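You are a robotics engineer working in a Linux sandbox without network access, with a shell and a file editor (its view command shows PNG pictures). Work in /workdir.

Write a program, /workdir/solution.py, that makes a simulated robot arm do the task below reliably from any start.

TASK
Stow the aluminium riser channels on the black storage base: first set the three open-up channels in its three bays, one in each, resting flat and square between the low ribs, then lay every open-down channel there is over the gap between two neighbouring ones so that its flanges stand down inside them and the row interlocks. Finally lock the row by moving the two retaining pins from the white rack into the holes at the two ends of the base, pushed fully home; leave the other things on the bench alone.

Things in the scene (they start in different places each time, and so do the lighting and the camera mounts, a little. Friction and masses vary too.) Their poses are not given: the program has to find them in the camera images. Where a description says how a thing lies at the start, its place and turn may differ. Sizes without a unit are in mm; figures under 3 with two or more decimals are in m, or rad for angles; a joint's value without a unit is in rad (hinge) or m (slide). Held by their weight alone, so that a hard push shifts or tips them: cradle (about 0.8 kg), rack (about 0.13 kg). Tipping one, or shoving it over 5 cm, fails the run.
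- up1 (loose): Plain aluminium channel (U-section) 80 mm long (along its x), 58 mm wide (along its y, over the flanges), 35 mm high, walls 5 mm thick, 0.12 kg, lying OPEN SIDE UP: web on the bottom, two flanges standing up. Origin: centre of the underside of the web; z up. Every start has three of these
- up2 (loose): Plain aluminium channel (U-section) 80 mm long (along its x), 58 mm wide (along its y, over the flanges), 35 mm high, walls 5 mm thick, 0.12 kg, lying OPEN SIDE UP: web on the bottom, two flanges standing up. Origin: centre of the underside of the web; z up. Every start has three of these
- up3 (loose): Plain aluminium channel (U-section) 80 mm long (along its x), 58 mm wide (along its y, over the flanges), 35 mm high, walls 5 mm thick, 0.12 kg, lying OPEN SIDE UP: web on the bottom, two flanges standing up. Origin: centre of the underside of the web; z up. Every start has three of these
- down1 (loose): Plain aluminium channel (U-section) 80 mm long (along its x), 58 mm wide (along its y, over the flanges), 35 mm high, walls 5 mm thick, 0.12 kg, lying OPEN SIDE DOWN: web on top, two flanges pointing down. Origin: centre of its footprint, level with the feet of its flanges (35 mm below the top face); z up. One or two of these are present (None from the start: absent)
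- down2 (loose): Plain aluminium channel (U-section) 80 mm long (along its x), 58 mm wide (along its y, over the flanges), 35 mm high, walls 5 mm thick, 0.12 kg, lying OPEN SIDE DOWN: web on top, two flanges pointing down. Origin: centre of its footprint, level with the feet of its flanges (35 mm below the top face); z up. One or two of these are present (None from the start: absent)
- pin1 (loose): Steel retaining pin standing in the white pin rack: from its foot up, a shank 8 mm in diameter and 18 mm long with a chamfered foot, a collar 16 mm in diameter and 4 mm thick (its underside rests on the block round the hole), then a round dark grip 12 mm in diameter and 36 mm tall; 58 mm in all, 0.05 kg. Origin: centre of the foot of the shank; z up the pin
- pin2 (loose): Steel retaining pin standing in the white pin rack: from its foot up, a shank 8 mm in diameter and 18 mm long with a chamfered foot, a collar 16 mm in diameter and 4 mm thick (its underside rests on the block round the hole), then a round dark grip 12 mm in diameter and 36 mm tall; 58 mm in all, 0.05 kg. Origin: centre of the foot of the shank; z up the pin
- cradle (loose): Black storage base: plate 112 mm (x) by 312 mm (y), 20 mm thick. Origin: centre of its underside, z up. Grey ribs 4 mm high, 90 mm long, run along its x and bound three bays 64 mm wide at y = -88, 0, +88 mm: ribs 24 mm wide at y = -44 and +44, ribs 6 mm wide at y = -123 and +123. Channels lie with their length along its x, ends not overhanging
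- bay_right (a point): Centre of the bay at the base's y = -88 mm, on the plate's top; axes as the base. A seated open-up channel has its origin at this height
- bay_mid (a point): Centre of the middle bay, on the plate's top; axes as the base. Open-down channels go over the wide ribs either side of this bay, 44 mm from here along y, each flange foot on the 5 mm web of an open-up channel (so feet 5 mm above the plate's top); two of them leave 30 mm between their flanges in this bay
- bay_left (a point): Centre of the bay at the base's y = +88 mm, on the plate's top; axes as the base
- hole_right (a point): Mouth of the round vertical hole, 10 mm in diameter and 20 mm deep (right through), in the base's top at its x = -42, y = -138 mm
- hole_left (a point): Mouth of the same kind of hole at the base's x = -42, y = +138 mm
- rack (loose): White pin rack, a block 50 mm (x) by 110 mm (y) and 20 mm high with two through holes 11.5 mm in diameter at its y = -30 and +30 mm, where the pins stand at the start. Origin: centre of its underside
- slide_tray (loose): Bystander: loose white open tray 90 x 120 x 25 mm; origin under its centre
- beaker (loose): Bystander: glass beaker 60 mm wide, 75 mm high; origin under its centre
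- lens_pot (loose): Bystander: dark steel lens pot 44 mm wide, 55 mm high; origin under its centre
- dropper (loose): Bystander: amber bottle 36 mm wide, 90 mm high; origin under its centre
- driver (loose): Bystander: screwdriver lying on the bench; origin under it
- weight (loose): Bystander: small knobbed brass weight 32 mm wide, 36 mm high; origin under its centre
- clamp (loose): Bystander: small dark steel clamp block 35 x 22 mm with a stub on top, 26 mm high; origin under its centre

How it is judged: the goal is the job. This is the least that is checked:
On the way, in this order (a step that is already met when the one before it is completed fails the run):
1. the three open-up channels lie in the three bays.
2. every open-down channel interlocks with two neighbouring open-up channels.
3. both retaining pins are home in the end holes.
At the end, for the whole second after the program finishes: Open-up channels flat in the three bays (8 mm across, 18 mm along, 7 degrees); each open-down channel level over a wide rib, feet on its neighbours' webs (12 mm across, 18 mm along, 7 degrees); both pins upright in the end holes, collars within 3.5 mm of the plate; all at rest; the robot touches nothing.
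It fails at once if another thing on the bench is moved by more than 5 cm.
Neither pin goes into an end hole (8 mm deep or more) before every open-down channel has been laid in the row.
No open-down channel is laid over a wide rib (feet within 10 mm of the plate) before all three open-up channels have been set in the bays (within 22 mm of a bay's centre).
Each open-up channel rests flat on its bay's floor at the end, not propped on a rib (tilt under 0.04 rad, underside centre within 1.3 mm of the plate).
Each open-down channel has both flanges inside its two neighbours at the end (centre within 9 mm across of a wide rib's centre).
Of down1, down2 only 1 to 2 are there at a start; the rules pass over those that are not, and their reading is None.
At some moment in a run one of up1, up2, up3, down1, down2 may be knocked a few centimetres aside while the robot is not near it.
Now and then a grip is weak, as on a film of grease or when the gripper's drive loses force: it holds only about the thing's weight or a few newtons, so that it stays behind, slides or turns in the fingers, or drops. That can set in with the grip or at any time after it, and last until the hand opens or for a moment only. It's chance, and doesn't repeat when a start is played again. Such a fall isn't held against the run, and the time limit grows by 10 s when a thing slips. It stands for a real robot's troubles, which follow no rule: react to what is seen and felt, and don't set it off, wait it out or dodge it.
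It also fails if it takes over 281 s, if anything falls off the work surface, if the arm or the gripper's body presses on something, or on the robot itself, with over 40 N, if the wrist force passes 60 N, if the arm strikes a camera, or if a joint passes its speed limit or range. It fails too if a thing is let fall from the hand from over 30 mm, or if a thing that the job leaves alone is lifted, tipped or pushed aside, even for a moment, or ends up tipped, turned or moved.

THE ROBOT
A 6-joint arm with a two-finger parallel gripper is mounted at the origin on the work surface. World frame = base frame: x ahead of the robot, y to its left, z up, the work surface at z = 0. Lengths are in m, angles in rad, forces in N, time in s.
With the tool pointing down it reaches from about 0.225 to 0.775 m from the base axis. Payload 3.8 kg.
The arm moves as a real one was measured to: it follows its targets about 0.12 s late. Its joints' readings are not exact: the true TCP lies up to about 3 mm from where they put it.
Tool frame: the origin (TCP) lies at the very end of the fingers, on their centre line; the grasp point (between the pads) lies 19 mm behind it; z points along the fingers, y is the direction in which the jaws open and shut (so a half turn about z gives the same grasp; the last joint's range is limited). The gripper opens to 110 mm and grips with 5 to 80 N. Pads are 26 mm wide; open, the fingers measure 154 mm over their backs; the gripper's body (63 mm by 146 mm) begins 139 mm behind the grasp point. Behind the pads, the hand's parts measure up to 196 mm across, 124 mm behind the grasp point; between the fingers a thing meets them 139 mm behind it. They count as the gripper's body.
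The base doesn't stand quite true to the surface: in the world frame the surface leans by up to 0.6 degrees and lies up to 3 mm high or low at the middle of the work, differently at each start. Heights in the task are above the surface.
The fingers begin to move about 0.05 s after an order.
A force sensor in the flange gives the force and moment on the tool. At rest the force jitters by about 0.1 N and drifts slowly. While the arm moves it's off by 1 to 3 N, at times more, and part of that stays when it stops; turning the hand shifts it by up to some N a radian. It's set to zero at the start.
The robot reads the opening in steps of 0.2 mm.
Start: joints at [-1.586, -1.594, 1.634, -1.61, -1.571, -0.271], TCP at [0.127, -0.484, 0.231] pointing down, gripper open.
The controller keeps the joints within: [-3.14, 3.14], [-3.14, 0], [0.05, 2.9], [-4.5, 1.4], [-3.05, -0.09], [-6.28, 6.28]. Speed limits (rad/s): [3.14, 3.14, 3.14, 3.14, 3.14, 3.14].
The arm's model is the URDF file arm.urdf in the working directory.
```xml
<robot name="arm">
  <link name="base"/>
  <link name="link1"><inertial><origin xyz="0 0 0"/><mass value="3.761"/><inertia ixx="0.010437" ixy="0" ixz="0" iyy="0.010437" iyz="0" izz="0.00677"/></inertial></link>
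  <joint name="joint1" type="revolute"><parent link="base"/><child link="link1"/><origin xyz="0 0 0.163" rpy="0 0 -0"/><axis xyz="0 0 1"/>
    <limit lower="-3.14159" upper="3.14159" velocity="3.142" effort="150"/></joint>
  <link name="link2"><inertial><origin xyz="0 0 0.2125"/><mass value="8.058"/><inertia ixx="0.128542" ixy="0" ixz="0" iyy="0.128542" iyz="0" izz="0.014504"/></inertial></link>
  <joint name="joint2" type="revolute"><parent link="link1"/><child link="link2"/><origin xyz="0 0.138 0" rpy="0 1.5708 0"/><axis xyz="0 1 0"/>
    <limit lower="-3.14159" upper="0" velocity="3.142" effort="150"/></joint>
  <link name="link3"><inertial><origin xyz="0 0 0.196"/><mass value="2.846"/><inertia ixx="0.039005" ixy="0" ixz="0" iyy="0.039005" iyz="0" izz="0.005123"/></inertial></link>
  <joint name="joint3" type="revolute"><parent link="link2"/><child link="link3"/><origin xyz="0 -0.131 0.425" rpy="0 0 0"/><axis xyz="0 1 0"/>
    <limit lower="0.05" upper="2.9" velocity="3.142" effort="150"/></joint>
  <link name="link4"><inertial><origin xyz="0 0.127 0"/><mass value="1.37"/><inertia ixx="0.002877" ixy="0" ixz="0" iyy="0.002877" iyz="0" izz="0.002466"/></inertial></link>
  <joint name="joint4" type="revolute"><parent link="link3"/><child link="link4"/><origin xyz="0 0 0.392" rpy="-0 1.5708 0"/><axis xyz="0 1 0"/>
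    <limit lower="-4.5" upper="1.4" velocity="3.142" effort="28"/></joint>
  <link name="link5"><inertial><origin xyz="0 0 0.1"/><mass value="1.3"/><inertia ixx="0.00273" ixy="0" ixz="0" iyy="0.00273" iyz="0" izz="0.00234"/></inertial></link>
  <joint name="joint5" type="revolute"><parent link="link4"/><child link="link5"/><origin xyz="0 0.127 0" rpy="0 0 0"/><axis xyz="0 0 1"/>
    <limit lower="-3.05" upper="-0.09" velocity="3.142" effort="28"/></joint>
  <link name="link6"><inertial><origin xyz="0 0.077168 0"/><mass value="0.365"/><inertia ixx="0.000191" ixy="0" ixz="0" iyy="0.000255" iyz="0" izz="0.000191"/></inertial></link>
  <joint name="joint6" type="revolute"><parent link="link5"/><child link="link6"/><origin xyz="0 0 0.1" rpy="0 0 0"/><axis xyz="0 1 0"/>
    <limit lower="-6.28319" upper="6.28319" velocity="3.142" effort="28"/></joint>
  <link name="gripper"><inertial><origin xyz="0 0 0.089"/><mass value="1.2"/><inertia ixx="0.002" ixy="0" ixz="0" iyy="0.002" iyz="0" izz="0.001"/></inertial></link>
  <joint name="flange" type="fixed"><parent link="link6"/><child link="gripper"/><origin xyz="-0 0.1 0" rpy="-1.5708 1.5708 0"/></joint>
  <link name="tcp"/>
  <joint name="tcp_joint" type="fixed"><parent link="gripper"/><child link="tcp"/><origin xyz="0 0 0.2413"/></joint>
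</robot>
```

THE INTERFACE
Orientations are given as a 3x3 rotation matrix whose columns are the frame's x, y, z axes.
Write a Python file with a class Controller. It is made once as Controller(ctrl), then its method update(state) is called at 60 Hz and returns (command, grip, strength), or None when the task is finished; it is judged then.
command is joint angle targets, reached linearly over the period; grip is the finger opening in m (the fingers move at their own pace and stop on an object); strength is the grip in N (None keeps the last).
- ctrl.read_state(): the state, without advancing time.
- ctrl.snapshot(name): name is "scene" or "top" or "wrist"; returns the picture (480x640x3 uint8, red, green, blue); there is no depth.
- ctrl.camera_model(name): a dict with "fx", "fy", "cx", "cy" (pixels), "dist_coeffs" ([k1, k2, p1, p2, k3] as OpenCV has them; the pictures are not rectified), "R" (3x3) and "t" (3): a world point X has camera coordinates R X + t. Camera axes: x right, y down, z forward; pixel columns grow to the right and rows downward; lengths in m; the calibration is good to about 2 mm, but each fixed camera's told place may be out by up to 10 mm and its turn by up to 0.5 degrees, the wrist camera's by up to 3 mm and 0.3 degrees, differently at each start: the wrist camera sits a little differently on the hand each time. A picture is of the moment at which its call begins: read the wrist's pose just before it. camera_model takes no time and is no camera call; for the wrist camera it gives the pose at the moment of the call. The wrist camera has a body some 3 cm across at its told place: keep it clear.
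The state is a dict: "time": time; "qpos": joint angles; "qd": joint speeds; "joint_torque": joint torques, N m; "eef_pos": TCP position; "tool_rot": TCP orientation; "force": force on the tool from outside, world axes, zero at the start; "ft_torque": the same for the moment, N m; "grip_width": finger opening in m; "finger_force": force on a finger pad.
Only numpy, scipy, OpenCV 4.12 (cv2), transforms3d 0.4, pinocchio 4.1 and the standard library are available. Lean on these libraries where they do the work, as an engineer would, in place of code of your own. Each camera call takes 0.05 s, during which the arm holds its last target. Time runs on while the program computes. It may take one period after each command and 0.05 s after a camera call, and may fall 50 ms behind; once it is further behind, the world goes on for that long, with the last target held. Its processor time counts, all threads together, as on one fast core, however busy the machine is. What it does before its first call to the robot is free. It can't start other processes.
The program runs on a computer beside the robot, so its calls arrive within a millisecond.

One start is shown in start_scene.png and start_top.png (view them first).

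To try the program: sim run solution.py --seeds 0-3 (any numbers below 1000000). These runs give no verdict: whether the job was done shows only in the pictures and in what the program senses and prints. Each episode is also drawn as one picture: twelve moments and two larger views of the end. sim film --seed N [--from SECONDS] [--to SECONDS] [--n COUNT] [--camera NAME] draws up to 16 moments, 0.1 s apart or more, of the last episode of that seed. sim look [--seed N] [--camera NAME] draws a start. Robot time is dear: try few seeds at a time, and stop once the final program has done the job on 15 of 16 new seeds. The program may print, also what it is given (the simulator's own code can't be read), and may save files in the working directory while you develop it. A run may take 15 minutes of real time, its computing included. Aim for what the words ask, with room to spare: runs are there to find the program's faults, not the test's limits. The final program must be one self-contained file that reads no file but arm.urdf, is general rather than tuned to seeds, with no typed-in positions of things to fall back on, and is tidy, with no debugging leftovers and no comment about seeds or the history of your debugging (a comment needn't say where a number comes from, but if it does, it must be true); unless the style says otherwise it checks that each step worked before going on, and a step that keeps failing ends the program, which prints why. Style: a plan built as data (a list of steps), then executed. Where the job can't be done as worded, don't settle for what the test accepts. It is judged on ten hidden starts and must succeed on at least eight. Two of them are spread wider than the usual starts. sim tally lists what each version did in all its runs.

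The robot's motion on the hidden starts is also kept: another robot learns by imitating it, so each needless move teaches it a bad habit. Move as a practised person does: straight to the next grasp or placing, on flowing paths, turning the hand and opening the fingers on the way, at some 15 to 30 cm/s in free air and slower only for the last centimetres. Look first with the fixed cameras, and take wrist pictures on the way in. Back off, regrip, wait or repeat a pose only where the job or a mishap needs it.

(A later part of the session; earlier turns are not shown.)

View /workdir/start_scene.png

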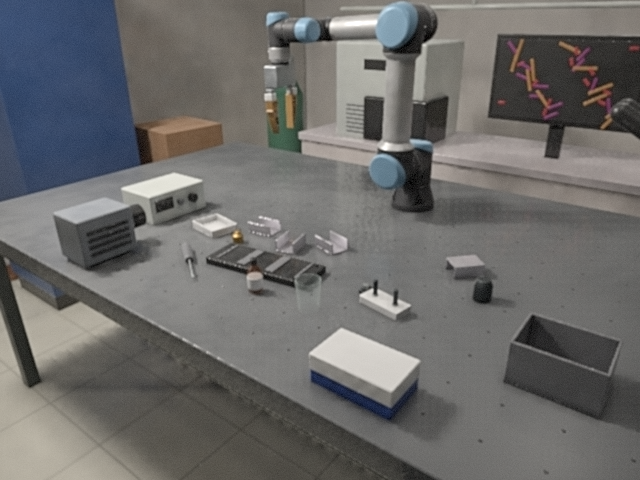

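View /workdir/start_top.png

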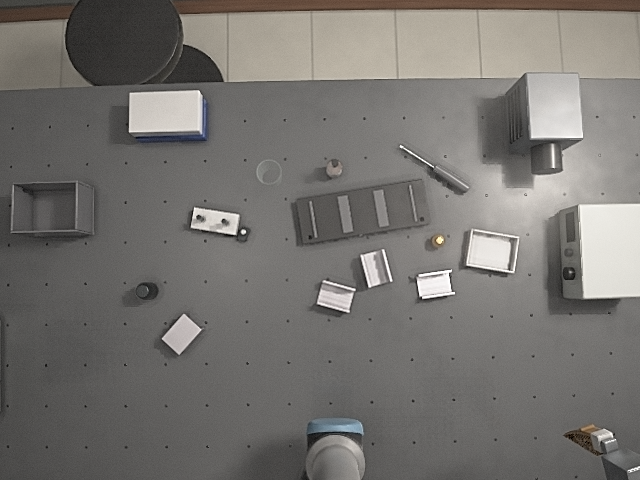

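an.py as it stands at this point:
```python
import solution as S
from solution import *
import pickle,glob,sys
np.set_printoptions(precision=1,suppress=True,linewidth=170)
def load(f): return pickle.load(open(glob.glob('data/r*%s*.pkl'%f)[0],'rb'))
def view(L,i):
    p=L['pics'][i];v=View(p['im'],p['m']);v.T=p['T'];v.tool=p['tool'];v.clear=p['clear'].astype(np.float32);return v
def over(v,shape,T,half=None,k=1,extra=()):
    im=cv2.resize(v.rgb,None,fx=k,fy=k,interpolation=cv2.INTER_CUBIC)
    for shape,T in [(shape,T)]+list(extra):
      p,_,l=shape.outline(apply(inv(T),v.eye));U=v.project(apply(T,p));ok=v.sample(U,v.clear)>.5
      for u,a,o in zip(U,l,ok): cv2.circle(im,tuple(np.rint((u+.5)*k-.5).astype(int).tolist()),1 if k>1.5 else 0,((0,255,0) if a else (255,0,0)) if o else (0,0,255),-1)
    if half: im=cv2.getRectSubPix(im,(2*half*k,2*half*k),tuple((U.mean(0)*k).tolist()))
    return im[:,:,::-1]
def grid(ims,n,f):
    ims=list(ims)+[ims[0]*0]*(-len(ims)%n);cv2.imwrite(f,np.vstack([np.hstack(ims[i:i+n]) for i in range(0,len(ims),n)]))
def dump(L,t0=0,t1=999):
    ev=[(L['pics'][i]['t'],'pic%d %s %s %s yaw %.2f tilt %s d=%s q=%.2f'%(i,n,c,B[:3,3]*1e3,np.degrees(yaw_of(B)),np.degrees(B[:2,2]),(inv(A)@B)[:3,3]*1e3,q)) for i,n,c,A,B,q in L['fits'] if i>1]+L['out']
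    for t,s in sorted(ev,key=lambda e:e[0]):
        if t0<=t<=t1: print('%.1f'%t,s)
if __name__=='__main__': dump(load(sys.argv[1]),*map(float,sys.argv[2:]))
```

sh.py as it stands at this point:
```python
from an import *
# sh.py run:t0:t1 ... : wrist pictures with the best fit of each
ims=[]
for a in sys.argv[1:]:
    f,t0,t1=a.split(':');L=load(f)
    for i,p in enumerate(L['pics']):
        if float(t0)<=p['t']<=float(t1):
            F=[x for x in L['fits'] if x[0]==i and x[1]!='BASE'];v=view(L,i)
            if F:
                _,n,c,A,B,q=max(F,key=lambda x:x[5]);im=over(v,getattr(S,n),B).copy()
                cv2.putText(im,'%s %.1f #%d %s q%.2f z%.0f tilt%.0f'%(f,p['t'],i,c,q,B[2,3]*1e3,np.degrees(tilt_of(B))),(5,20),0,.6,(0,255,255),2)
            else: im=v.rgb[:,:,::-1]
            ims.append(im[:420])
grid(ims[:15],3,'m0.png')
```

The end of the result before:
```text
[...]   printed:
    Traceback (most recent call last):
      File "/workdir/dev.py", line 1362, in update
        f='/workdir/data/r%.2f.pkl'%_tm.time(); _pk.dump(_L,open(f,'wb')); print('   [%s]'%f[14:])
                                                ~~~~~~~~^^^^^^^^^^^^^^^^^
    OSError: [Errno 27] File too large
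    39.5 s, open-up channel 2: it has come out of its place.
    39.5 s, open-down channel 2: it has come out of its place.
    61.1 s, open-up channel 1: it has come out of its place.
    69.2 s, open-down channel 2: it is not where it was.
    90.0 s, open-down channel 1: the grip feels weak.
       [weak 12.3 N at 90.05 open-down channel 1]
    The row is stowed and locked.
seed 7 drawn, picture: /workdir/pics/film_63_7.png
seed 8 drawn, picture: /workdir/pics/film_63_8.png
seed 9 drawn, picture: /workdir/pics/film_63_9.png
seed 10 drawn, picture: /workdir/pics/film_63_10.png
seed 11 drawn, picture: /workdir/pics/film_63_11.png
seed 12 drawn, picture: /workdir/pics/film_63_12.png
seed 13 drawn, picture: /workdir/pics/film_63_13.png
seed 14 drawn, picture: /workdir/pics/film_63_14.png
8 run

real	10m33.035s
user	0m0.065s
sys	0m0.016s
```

```bash
cd /workdir; ls -la data/r* | tail -8; cat > t7.py <<'E'
from an import *
for f in sys.argv[1:]:
    L=load(f);print(f)
    for i,n,top,T,r in L['sup']:
        q=[x for x in L['fits'] if x[0]==i and np.allclose(x[4],T)][-1]
        st=[x for x in L['sits'] if x[0]==i and x[1]==.004 and np.allclose(x[2],inv(q[3])@T)]
        o=inv(q[3])@T
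        if r<1: print('  %.1f #%d %s %s sup %.2f q %.2f'%(L['pics'][i]['t'],i,'top' if top else 'wri',n,r,q[5]),o[:3,3]*1e3,'yaw %.1f tilt %.1f'%(np.degrees(yaw_of(o)),np.degrees(tilt_of(o))),'' if not st else st[0][3])
E
python3 t7.py 5355.12 5381.78 5555.45; python3 sh.py 5355.12:29:46
```

View /workdir/m0.png

```text
-rw-r--r-- 1 agent agent 60938064 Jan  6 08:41 data/r1799224883.85.pkl
-rw-r--r-- 1 agent agent 62812604 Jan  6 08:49 data/r1799225355.12.pkl
-rw-r--r-- 1 agent agent 55251988 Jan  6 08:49 data/r1799225381.78.pkl
-rw-r--r-- 1 agent agent 67108864 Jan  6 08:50 data/r1799225420.04.pkl
-rw-r--r-- 1 agent agent 67108864 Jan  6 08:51 data/r1799225465.72.pkl
-rw-r--r-- 1 agent agent 64112108 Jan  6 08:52 data/r1799225555.45.pkl
-rw-r--r-- 1 agent agent 55096943 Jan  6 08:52 data/r1799225565.58.pkl
-rw-r--r-- 1 agent agent 67108864 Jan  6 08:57 data/r1799225820.88.pkl
5355.12
  6.9 #6 wri OPEN_UP sup 0.99 q 0.90 [ 0.2 -0.  -0.4] yaw 0.0 tilt 0.3 True
  8.8 #9 top OPEN_UP sup 1.00 q 0.90 [0.2 0.7 0. ] yaw 0.0 tilt 0.0 
  10.6 #10 wri OPEN_UP sup 0.99 q 0.92 [ 0.4  0.1 -0.2] yaw -0.1 tilt 0.3 True
  10.8 #11 wri OPEN_UP sup 0.99 q 0.83 [ 0.2 -0.  -0.5] yaw 0.1 tilt 0.5 True
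  12.2 #13 wri OPEN_UP sup 0.99 q 0.88 [ 0.8  0.2 -0.9] yaw -0.0 tilt 0.6 True
  12.2 #13 wri OPEN_UP sup 0.98 q 0.73 [ 0.2  0.2 -0.2] yaw 0.2 tilt 0.7 True
  15.1 #16 top OPEN_UP sup 1.00 q 0.90 [-0.8  0.2  0. ] yaw 0.0 tilt 0.0 
  15.1 #16 top OPEN_UP sup 1.00 q 0.90 [-1.5  0.6  0. ] yaw 0.0 tilt 0.0 
  17.3 #17 wri OPEN_UP sup 0.98 q 0.92 [ 1.1  0.2 -0.4] yaw -0.2 tilt 1.1 True
  17.3 #17 wri OPEN_UP sup 0.97 q 0.60 [ 0.4  0.7 -0.2] yaw -0.3 tilt 1.2 
  17.5 #18 wri OPEN_UP sup 0.97 q 0.84 [ 0.7 -0.3 -1.2] yaw 0.2 tilt 0.7 True
  17.5 #18 wri OPEN_UP sup 0.98 q 0.69 [ 0.   0.7 -0.3] yaw -0.0 tilt 1.0 
  18.8 #20 wri OPEN_UP sup 0.99 q 0.86 [ 1.2  0.  -0.4] yaw -0.1 tilt 0.5 True
  18.8 #20 wri OPEN_UP sup 0.96 q 0.72 [ 0.9 -0.3 -1.2] yaw 0.1 tilt 0.6 True
  18.8 #20 wri OPEN_UP sup 0.97 q 0.57 [ 0.2  0.6 -0.1] yaw 0.2 tilt 0.8 
  20.9 #23 top OPEN_UP sup 1.00 q 0.90 [-2.1 -0.1  0. ] yaw 0.0 tilt 0.0 
  20.9 #23 top OPEN_UP sup 1.00 q 0.90 [-2.2 -0.2  0. ] yaw 0.0 tilt 0.0 
  20.9 #23 top OPEN_UP sup 1.00 q 0.90 [-2.8  0.2  0. ] yaw 0.0 tilt 0.0 
  23.7 #24 wri OPEN_UP sup 0.99 q 0.70 [ 1.7 -0.1 -0.1] yaw 0.0 tilt 0.0 True
  23.7 #24 wri OPEN_UP sup 0.98 q 0.90 [ 1.   0.1 -0.3] yaw -0.2 tilt 0.6 True
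  23.7 #24 wri OPEN_UP sup 0.98 q 0.95 [ 0.4 -0.1 -0. ] yaw -0.0 tilt 0.3 True
  23.9 #25 wri OPEN_UP sup 0.98 q 0.54 [ 1.6 -0.  -0.3] yaw 0.0 tilt 0.4 
  23.9 #25 wri OPEN_UP sup 0.98 q 0.55 [ 1.   0.  -0.6] yaw -0.1 tilt 0.4 
  23.9 #25 wri OPEN_UP sup 0.98 q 0.94 [0.3 0.2 0. ] yaw 0.2 tilt 0.5 True
  25.5 #27 wri OPEN_UP sup 0.99 q 0.41 [ 1.5 -0.1  0.1] yaw 0.1 tilt 0.1 
  25.5 #27 wri OPEN_UP sup 0.99 q 0.44 [ 0.9  0.1 -0. ] yaw -0.3 tilt 0.2 
  25.5 #27 wri OPEN_UP sup 0.98 q 0.91 [-0.1  0.1 -0. ] yaw 0.1 tilt 0.4 True
  25.5 #27 wri OPEN_DOWN sup 0.95 q 0.76 [ 0.2 -0.2 -2. ] yaw -0.5 tilt 0.8 True
  27.8 #30 top OPEN_UP sup 1.00 q 0.66 [-0.4  0.4 -0. ] yaw 0.0 tilt 0.0 
  27.8 #30 top OPEN_UP sup 1.00 q 0.88 [-1.7 -0.3  0. ] yaw 0.0 tilt 0.0 
  27.8 #30 top OPEN_UP sup 1.00 q 0.90 [-2.5  0.4  0. ] yaw 0.0 tilt 0.0 
  27.8 #30 top OPEN_DOWN sup 0.99 q 0.91 [-1.5 -0.2  0. ] yaw -0.0 tilt 0.0 
  30.9 #33 top OPEN_UP sup 1.00 q 0.93 [-1.2 -0.2 -0. ] yaw 0.0 tilt 0.0 
  30.9 #33 top OPEN_UP sup 1.00 q 0.93 [-2.   0.2 -0. ] yaw 0.0 tilt 0.0 
  31.4 #34 wri OPEN_UP sup 0.94 q 0.69 [3.6 1.3 0.9] yaw -0.1 tilt 0.2 
  31.4 #34 wri OPEN_DOWN sup 0.23 q 0.41 [-1.1  1.7 -2.4] yaw 0.2 tilt 0.3 
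5381.78
  6.9 #6 wri OPEN_UP sup 0.99 q 0.90 [ 0.  -0.  -0.9] yaw -0.1 tilt 0.4 True
  8.9 #9 top OPEN_UP sup 1.00 q 0.83 [-0.   0.5  0. ] yaw -0.0 tilt 0.0 
  10.8 #10 wri OPEN_UP sup 0.99 q 0.36 [-0.5 -0.2  0. ] yaw -0.0 tilt 0.2 
  11.2 #11 wri OPEN_UP sup 0.99 q 0.92 [-0.1 -0.1 -0. ] yaw 0.2 tilt 0.3 True
  12.6 #13 wri OPEN_UP sup 0.99 q 0.80 [-0.4 -0.1  0. ] yaw 0.1 tilt 0.2 True
  12.6 #13 wri OPEN_UP sup 0.98 q 0.88 [ 0.7  0.  -0.9] yaw 0.0 tilt 0.4 True
  15.3 #16 top OPEN_UP sup 1.00 q 0.83 [-1.3  0.5  0. ] yaw -0.0 tilt 0.0 
  15.3 #16 top OPEN_UP sup 1.00 q 0.88 [-0.5  0.6  0. ] yaw -0.0 tilt 0.0 
  17.4 #17 wri OPEN_UP sup 0.96 q 0.60 [0.  1.2 0.5] yaw 0.2 tilt 0.5 
  17.4 #17 wri OPEN_UP sup 0.98 q 0.67 [ 0.2 -0.2  0.1] yaw -0.1 tilt 0.5 
  17.7 #18 wri OPEN_UP sup 0.98 q 0.78 [-0.5  1.4  0.6] yaw 0.2 tilt 1.3 True
  17.7 #18 wri OPEN_UP sup 0.99 q 0.81 [ 0.3 -0.2 -0.4] yaw 0.0 tilt 0.3 True
  18.5 #19 top OPEN_UP sup 1.00 q 0.90 [-1.7 -1.1  0. ] yaw 0.0 tilt 0.0 
  19.1 #20 wri OPEN_UP sup 0.98 q 0.77 [-0.3  1.   0.1] yaw 0.1 tilt 1.1 True
  19.1 #20 wri OPEN_UP sup 0.98 q 0.77 [ 0.1 -0.5 -0.7] yaw -0.2 tilt 0.2 True
  19.1 #20 wri OPEN_UP sup 0.99 q 0.86 [ 1.3 -0.1 -1.4] yaw 0.0 tilt 0.5 True
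  21.5 #23 top OPEN_UP sup 1.00 q 0.81 [-2.5 -0.2  0. ] yaw -0.0 tilt 0.0 
  21.5 #23 top OPEN_UP sup 1.00 q 0.88 [-1.7 -0.   0. ] yaw -0.0 tilt 0.0 
  21.5 #23 top OPEN_UP sup 1.00 q 0.89 [-1.   0.3  0. ] yaw -0.0 tilt 0.0 
  23.5 #24 wri OPEN_UP sup 0.97 q 0.95 [-0.5 -0.2  0.5] yaw -0.0 tilt 1.2 True
  23.5 #24 wri OPEN_UP sup 0.97 q 0.70 [ 0.  -0.1  0.4] yaw -0.0 tilt 0.6 
  23.5 #24 wri OPEN_UP sup 0.99 q 0.22 [ 1. -0.  0.] yaw 0.1 tilt 0.0 
  23.8 #25 wri OPEN_UP sup 0.99 q 0.96 [-0.3 -0.3 -0.2] yaw 0.1 tilt 0.2 True
  23.8 #25 wri OPEN_UP sup 0.98 q 0.53 [ 0.   0.3 -0.7] yaw 0.1 tilt 0.5 
  23.8 #25 wri OPEN_UP sup 0.99 q 0.52 [ 1.  -0.3 -0.4] yaw -0.1 tilt 0.3 
  25.4 #27 wri OPEN_UP sup 0.98 q 0.96 [-0.6 -0.1  0.3] yaw 0.1 tilt 0.1 True
  25.4 #27 wri OPEN_UP sup 1.00 q 0.43 [-0.   0.2  0.2] yaw -0.1 tilt 0.1 
  25.4 #27 wri OPEN_UP sup 0.99 q 0.42 [ 0.8 -0.3  0.1] yaw -0.0 tilt 0.1 
  25.4 #27 wri OPEN_DOWN sup 0.93 q 0.71 [ 1.4 -0.3 -2.3] yaw -0.2 tilt 0.6 True
  28.0 #30 top OPEN_UP sup 1.00 q 0.82 [-2.  0.  0.] yaw -0.0 tilt 0.0 
  28.0 #30 top OPEN_UP sup 1.00 q 0.86 [-0.9 -0.3  0. ] yaw -0.0 tilt 0.0 
  28.0 #30 top OPEN_UP sup 1.00 q 0.89 [-0.7  0.6  0. ] yaw -0.0 tilt 0.0 
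  28.0 #30 top OPEN_DOWN sup 0.98 q 0.82 [-0.9 -0.1  0. ] yaw -0.0 tilt 0.0 
  32.1 #33 top OPEN_UP sup 1.00 q 0.82 [-1.9  0.   0. ] yaw -0.0 tilt 0.0 
  32.1 #33 top OPEN_UP sup 1.00 q 0.90 [-0.7 -0.3  0. ] yaw -0.0 tilt 0.0 
  32.6 #34 wri OPEN_UP sup 0.99 q 0.72 [ 1.8  1.8 -0.3] yaw 0.0 tilt 0.2 True
  32.6 #34 wri OPEN_DOWN sup 0.95 q 0.65 [ 1.7  1.6 -1.7] yaw 0.1 tilt 1.1 
  35.0 #37 top OPEN_UP sup 1.00 q 0.82 [-1.9  0.   0. ] yaw -0.0 tilt 0.0 
  35.0 #37 top OPEN_UP sup 1.00 q 0.86 [-0.9 -0.3  0. ] yaw -0.0 tilt 0.0 
  35.0 #37 top OPEN_UP sup 1.00 q 0.89 [-0.6  0.6  0. ] yaw -0.0 tilt 0.0 
  35.0 #37 top OPEN_DOWN sup 0.97 q 0.82 [-0.8 -0.1  0. ] yaw -0.0 tilt 0.0 
  40.3 #40 top OPEN_UP sup 1.00 q 0.85 [-0.9 -0.3  0. ] yaw -0.0 tilt 0.0 
  40.3 #40 top OPEN_UP sup 1.00 q 0.89 [-0.6  0.5  0. ] yaw -0.0 tilt 0.0 
  40.3 #40 top OPEN_DOWN sup 0.93 q 0.76 [-0.8 -0.6  0. ] yaw 0.0 tilt 0.0 
  40.9 #41 wri OPEN_UP sup 0.99 q 0.45 [-3.3  0.9  0. ] yaw 0.1 tilt 0.2 
5555.45
  9.2 #6 wri OPEN_UP sup 0.87 q 0.84 [0.2 0.1 0. ] yaw 0.0 tilt 0.6 True
  11.7 #9 top OPEN_UP sup 0.99 q 0.89 [0.4 0.7 0. ] yaw 0.0 tilt 0.0 
  15.4 #10 wri OPEN_UP sup 0.99 q 0.81 [ 0.5 -0.1  0.4] yaw -0.1 tilt 0.5 True
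  15.8 #11 wri OPEN_UP sup 0.99 q 0.91 [ 0.4  0.1 -0.3] yaw -0.0 tilt 0.2 True
  17.1 #13 wri OPEN_UP sup 0.91 q 0.88 [-0.9 -0.1 -0.2] yaw -0.6 tilt 0.3 True
  17.1 #13 wri OPEN_UP sup 0.99 q 0.79 [ 0.4  0.  -0.4] yaw -0.2 tilt 0.2 True
  19.3 #16 top OPEN_UP sup 1.00 q 0.89 [0.8 1.3 0. ] yaw -0.0 tilt 0.0 
  19.3 #16 top OPEN_UP sup 1.00 q 0.88 [1.9 0.7 0. ] yaw 0.0 tilt 0.0 
  20.9 #17 wri OPEN_UP sup 0.99 q 0.98 [-0.9 -0.   0.1] yaw -0.6 tilt 0.5 True
  20.9 #17 wri OPEN_UP sup 0.99 q 0.76 [0.3 0.2 0.4] yaw -0.2 tilt 0.9 True
  21.1 #18 wri OPEN_UP sup 0.99 q 0.90 [-0.9 -0.  -0.1] yaw -0.6 tilt 0.4 True
  21.1 #18 wri OPEN_UP sup 0.99 q 0.76 [ 0.4 -1.3  0.5] yaw -0.1 tilt 0.8 True
  21.9 #19 top OPEN_UP sup 1.00 q 0.97 [1.6 1.3 0. ] yaw -0.0 tilt 0.0 
  21.9 #19 top OPEN_UP sup 0.99 q 0.90 [3.3 0.6 0. ] yaw 0.0 tilt 0.0 
  22.4 #20 wri OPEN_UP sup 0.99 q 0.77 [-1.   0.1 -0.1] yaw -0.6 tilt 0.6 True
  22.4 #20 wri OPEN_UP sup 0.85 q 0.84 [-0.5  0.1  0.2] yaw 0.0 tilt 0.3 True
  22.4 #20 wri OPEN_UP sup 0.98 q 0.74 [ 0.4 -1.   0.2] yaw -0.2 tilt 0.7 True
  24.5 #23 top OPEN_UP sup 0.99 q 0.89 [2.1 1.  0. ] yaw -0.0 tilt 0.0 
  24.5 #23 top OPEN_UP sup 1.00 q 0.85 [2.5 1.4 0. ] yaw 0.0 tilt 0.0 
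  24.5 #23 top OPEN_UP sup 1.00 q 0.87 [3.5 0.8 0. ] yaw 0.0 tilt 0.0 
  26.5 #24 wri OPEN_UP sup 0.99 q 0.97 [-0.8 -0.1  0. ] yaw -0.6 tilt 0.6 True
  26.5 #24 wri OPEN_UP sup 0.99 q 0.49 [-0.3  0.   0.7] yaw 0.1 tilt 0.1 
  26.5 #24 wri OPEN_UP sup 0.98 q 0.93 [ 0.4 -0.   0.2] yaw -0.2 tilt 0.8 True
  26.8 #25 wri OPEN_UP sup 0.99 q 0.56 [-0.9 -0.3  0.2] yaw -0.6 tilt 0.2 
  26.8 #25 wri OPEN_UP sup 1.00 q 0.52 [-0.3  0.2  0.4] yaw 0.1 tilt 0.4 
  26.8 #25 wri OPEN_UP sup 0.99 q 0.96 [ 0.4  0.  -0. ] yaw -0.2 tilt 0.6 True
  27.9 #26 top OPEN_UP sup 0.99 q 0.94 [2.3 0.7 0. ] yaw 0.0 tilt 0.0 
  28.4 #27 wri OPEN_UP sup 0.99 q 0.41 [-1.1 -0.2 -0.2] yaw -0.6 tilt 0.2 
  28.4 #27 wri OPEN_UP sup 1.00 q 0.35 [-0.4  0.3  0.3] yaw -0.3 tilt 0.2 
  28.4 #27 wri OPEN_UP sup 0.99 q 0.96 [ 0.4 -0.1 -0.2] yaw -0.2 tilt 0.1 True
  28.4 #27 wri OPEN_DOWN sup 0.78 q 0.74 [ 0.2  0.5 -0.8] yaw -0.1 tilt 0.3 True
  30.7 #30 top OPEN_UP sup 0.99 q 0.92 [1.4 1.5 0. ] yaw -0.0 tilt 0.0 
  30.7 #30 top OPEN_UP sup 0.99 q 0.91 [1.7 1.2 0. ] yaw -0.0 tilt 0.0 
  30.7 #30 top OPEN_UP sup 0.99 q 0.92 [2.9 0.6 0. ] yaw 0.0 tilt 0.0 
  30.7 #30 top OPEN_DOWN sup 0.98 q 0.91 [2.7 1.8 0. ] yaw 0.0 tilt 0.0 
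  32.7 #31 wri OPEN_UP sup 0.99 q 0.29 [-0.9 -0.2  0. ] yaw -0.4 tilt 0.2 
  32.7 #31 wri OPEN_UP sup 0.99 q 0.58 [ 0.3 -0.   0.1] yaw -0.3 tilt 0.2 
  32.7 #31 wri OPEN_UP sup 0.99 q 0.84 [ 0.4 -0.2  0.3] yaw -0.1 tilt 0.2 True
  32.7 #31 wri OPEN_DOWN sup 0.95 q 0.77 [ 0.9  0.4 -0.2] yaw 0.1 tilt 0.2 True
  32.9 #32 wri OPEN_UP sup 0.99 q 0.24 [-1.  -0.4  0. ] yaw -0.4 tilt 0.2 
  32.9 #32 wri OPEN_UP sup 0.99 q 0.64 [-0.1 -0.   0. ] yaw -0.2 tilt 0.2 
  32.9 #32 wri OPEN_UP sup 0.99 q 0.58 [ 0.4 -0.5  0.3] yaw -0.0 tilt 0.1 
  32.9 #32 wri OPEN_DOWN sup 0.98 q 0.71 [ 0.5  0.5 -0.4] yaw -0.3 tilt 0.5 True
  34.5 #34 wri OPEN_UP sup 0.99 q 0.00 [0. 0. 0.] yaw -0.0 tilt 0.0 
  34.5 #34 wri OPEN_UP sup 0.99 q 0.44 [-0.3  0.4 -0.1] yaw 0.4 tilt 0.2 
  34.5 #34 wri OPEN_UP sup 0.99 q 0.43 [ 0.2 -0.2 -0.1] yaw -0.1 tilt 0.1 
  34.5 #34 wri OPEN_DOWN sup 0.89 q 0.82 [-0.2  0.4 -0.9] yaw -0.1 tilt 0.2 True
  34.5 #34 wri OPEN_DOWN sup 0.98 q 0.67 [ 0.5  0.8 -0.4] yaw -0.3 tilt 0.7 
  36.7 #37 top OPEN_UP sup 0.99 q 0.67 [-0.1  0.   0. ] yaw -0.0 tilt 0.0 
  36.7 #37 top OPEN_UP sup 0.99 q 0.91 [0.6 1.  0. ] yaw -0.0 tilt 0.0 
  36.7 #37 top OPEN_UP sup 0.99 q 0.93 [1.1 1.1 0. ] yaw -0.0 tilt 0.0 
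  36.7 #37 top OPEN_DOWN sup 0.99 q 0.94 [0.8 1.3 0. ] yaw -0.0 tilt 0.0 
  36.7 #37 top OPEN_DOWN sup 0.99 q 0.91 [1.6 1.8 0. ] yaw 0.0 tilt 0.0 
  39.9 #40 top OPEN_UP sup 0.99 q 0.00 [0. 0. 0.] yaw 0.0 tilt 0.0 
  39.9 #40 top OPEN_UP sup 0.99 q 0.62 [0.9 0.2 0. ] yaw 0.0 tilt 0.0 
  39.9 #40 top OPEN_DOWN sup 1.00 q 0.93 [1.1 0.9 0. ] yaw 0.0 tilt 0.0 
  39.9 #40 top OPEN_DOWN sup 1.00 q 0.88 [1.8 1.8 0. ] yaw 0.0 tilt 0.0 
  40.5 #41 wri OPEN_UP sup 0.98 q 0.29 [ 2.1  0.1 -0. ] yaw 0.4 tilt 0.6 
  40.5 #41 wri OPEN_DOWN sup 0.99 q 0.39 [1.1 0.2 0.3] yaw -1.1 tilt 0.8 
  42.0 #44 top OPEN_UP sup 0.99 q 0.66 [-0.  0.  0.] yaw -0.0 tilt 0.0 
  42.0 #44 top OPEN_UP sup 0.99 q 0.91 [0.6 1.  0. ] yaw -0.0 tilt 0.0 
  42.0 #44 top OPEN_UP sup 0.99 q 0.95 [1.2 1.2 0. ] yaw -0.0 tilt 0.0 
  42.0 #44 top OPEN_DOWN sup 0.99 q 0.96 [1.1 1.2 0. ] yaw -0.0 tilt 0.0 
  42.0 #44 top OPEN_DOWN sup 0.99 q 0.91 [1.6 1.7 0. ] yaw 0.0 tilt 0.0 
  46.4 #47 top OPEN_UP sup 0.99 q 0.67 [-0.1  0.   0. ] yaw -0.0 tilt 0.0 
  46.4 #47 top OPEN_UP sup 0.99 q 0.92 [0.8 1.1 0. ] yaw 0.0 tilt 0.0 
  46.4 #47 top OPEN_DOWN sup 0.97 q 0.92 [0.8 1.2 0. ] yaw 0.0 tilt 0.0 
  46.4 #47 top OPEN_DOWN sup 0.96 q 0.88 [1.3 1.7 0. ] yaw 0.0 tilt 0.0 
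  47.0 #48 wri OPEN_UP sup 0.99 q 0.75 [-2.7 -0.5  0.8] yaw 0.2 tilt 0.1 True
  47.0 #48 wri OPEN_DOWN sup 0.86 q 0.74 [-1.4  0.2 -0.9] yaw 0.2 tilt 0.5 True
```

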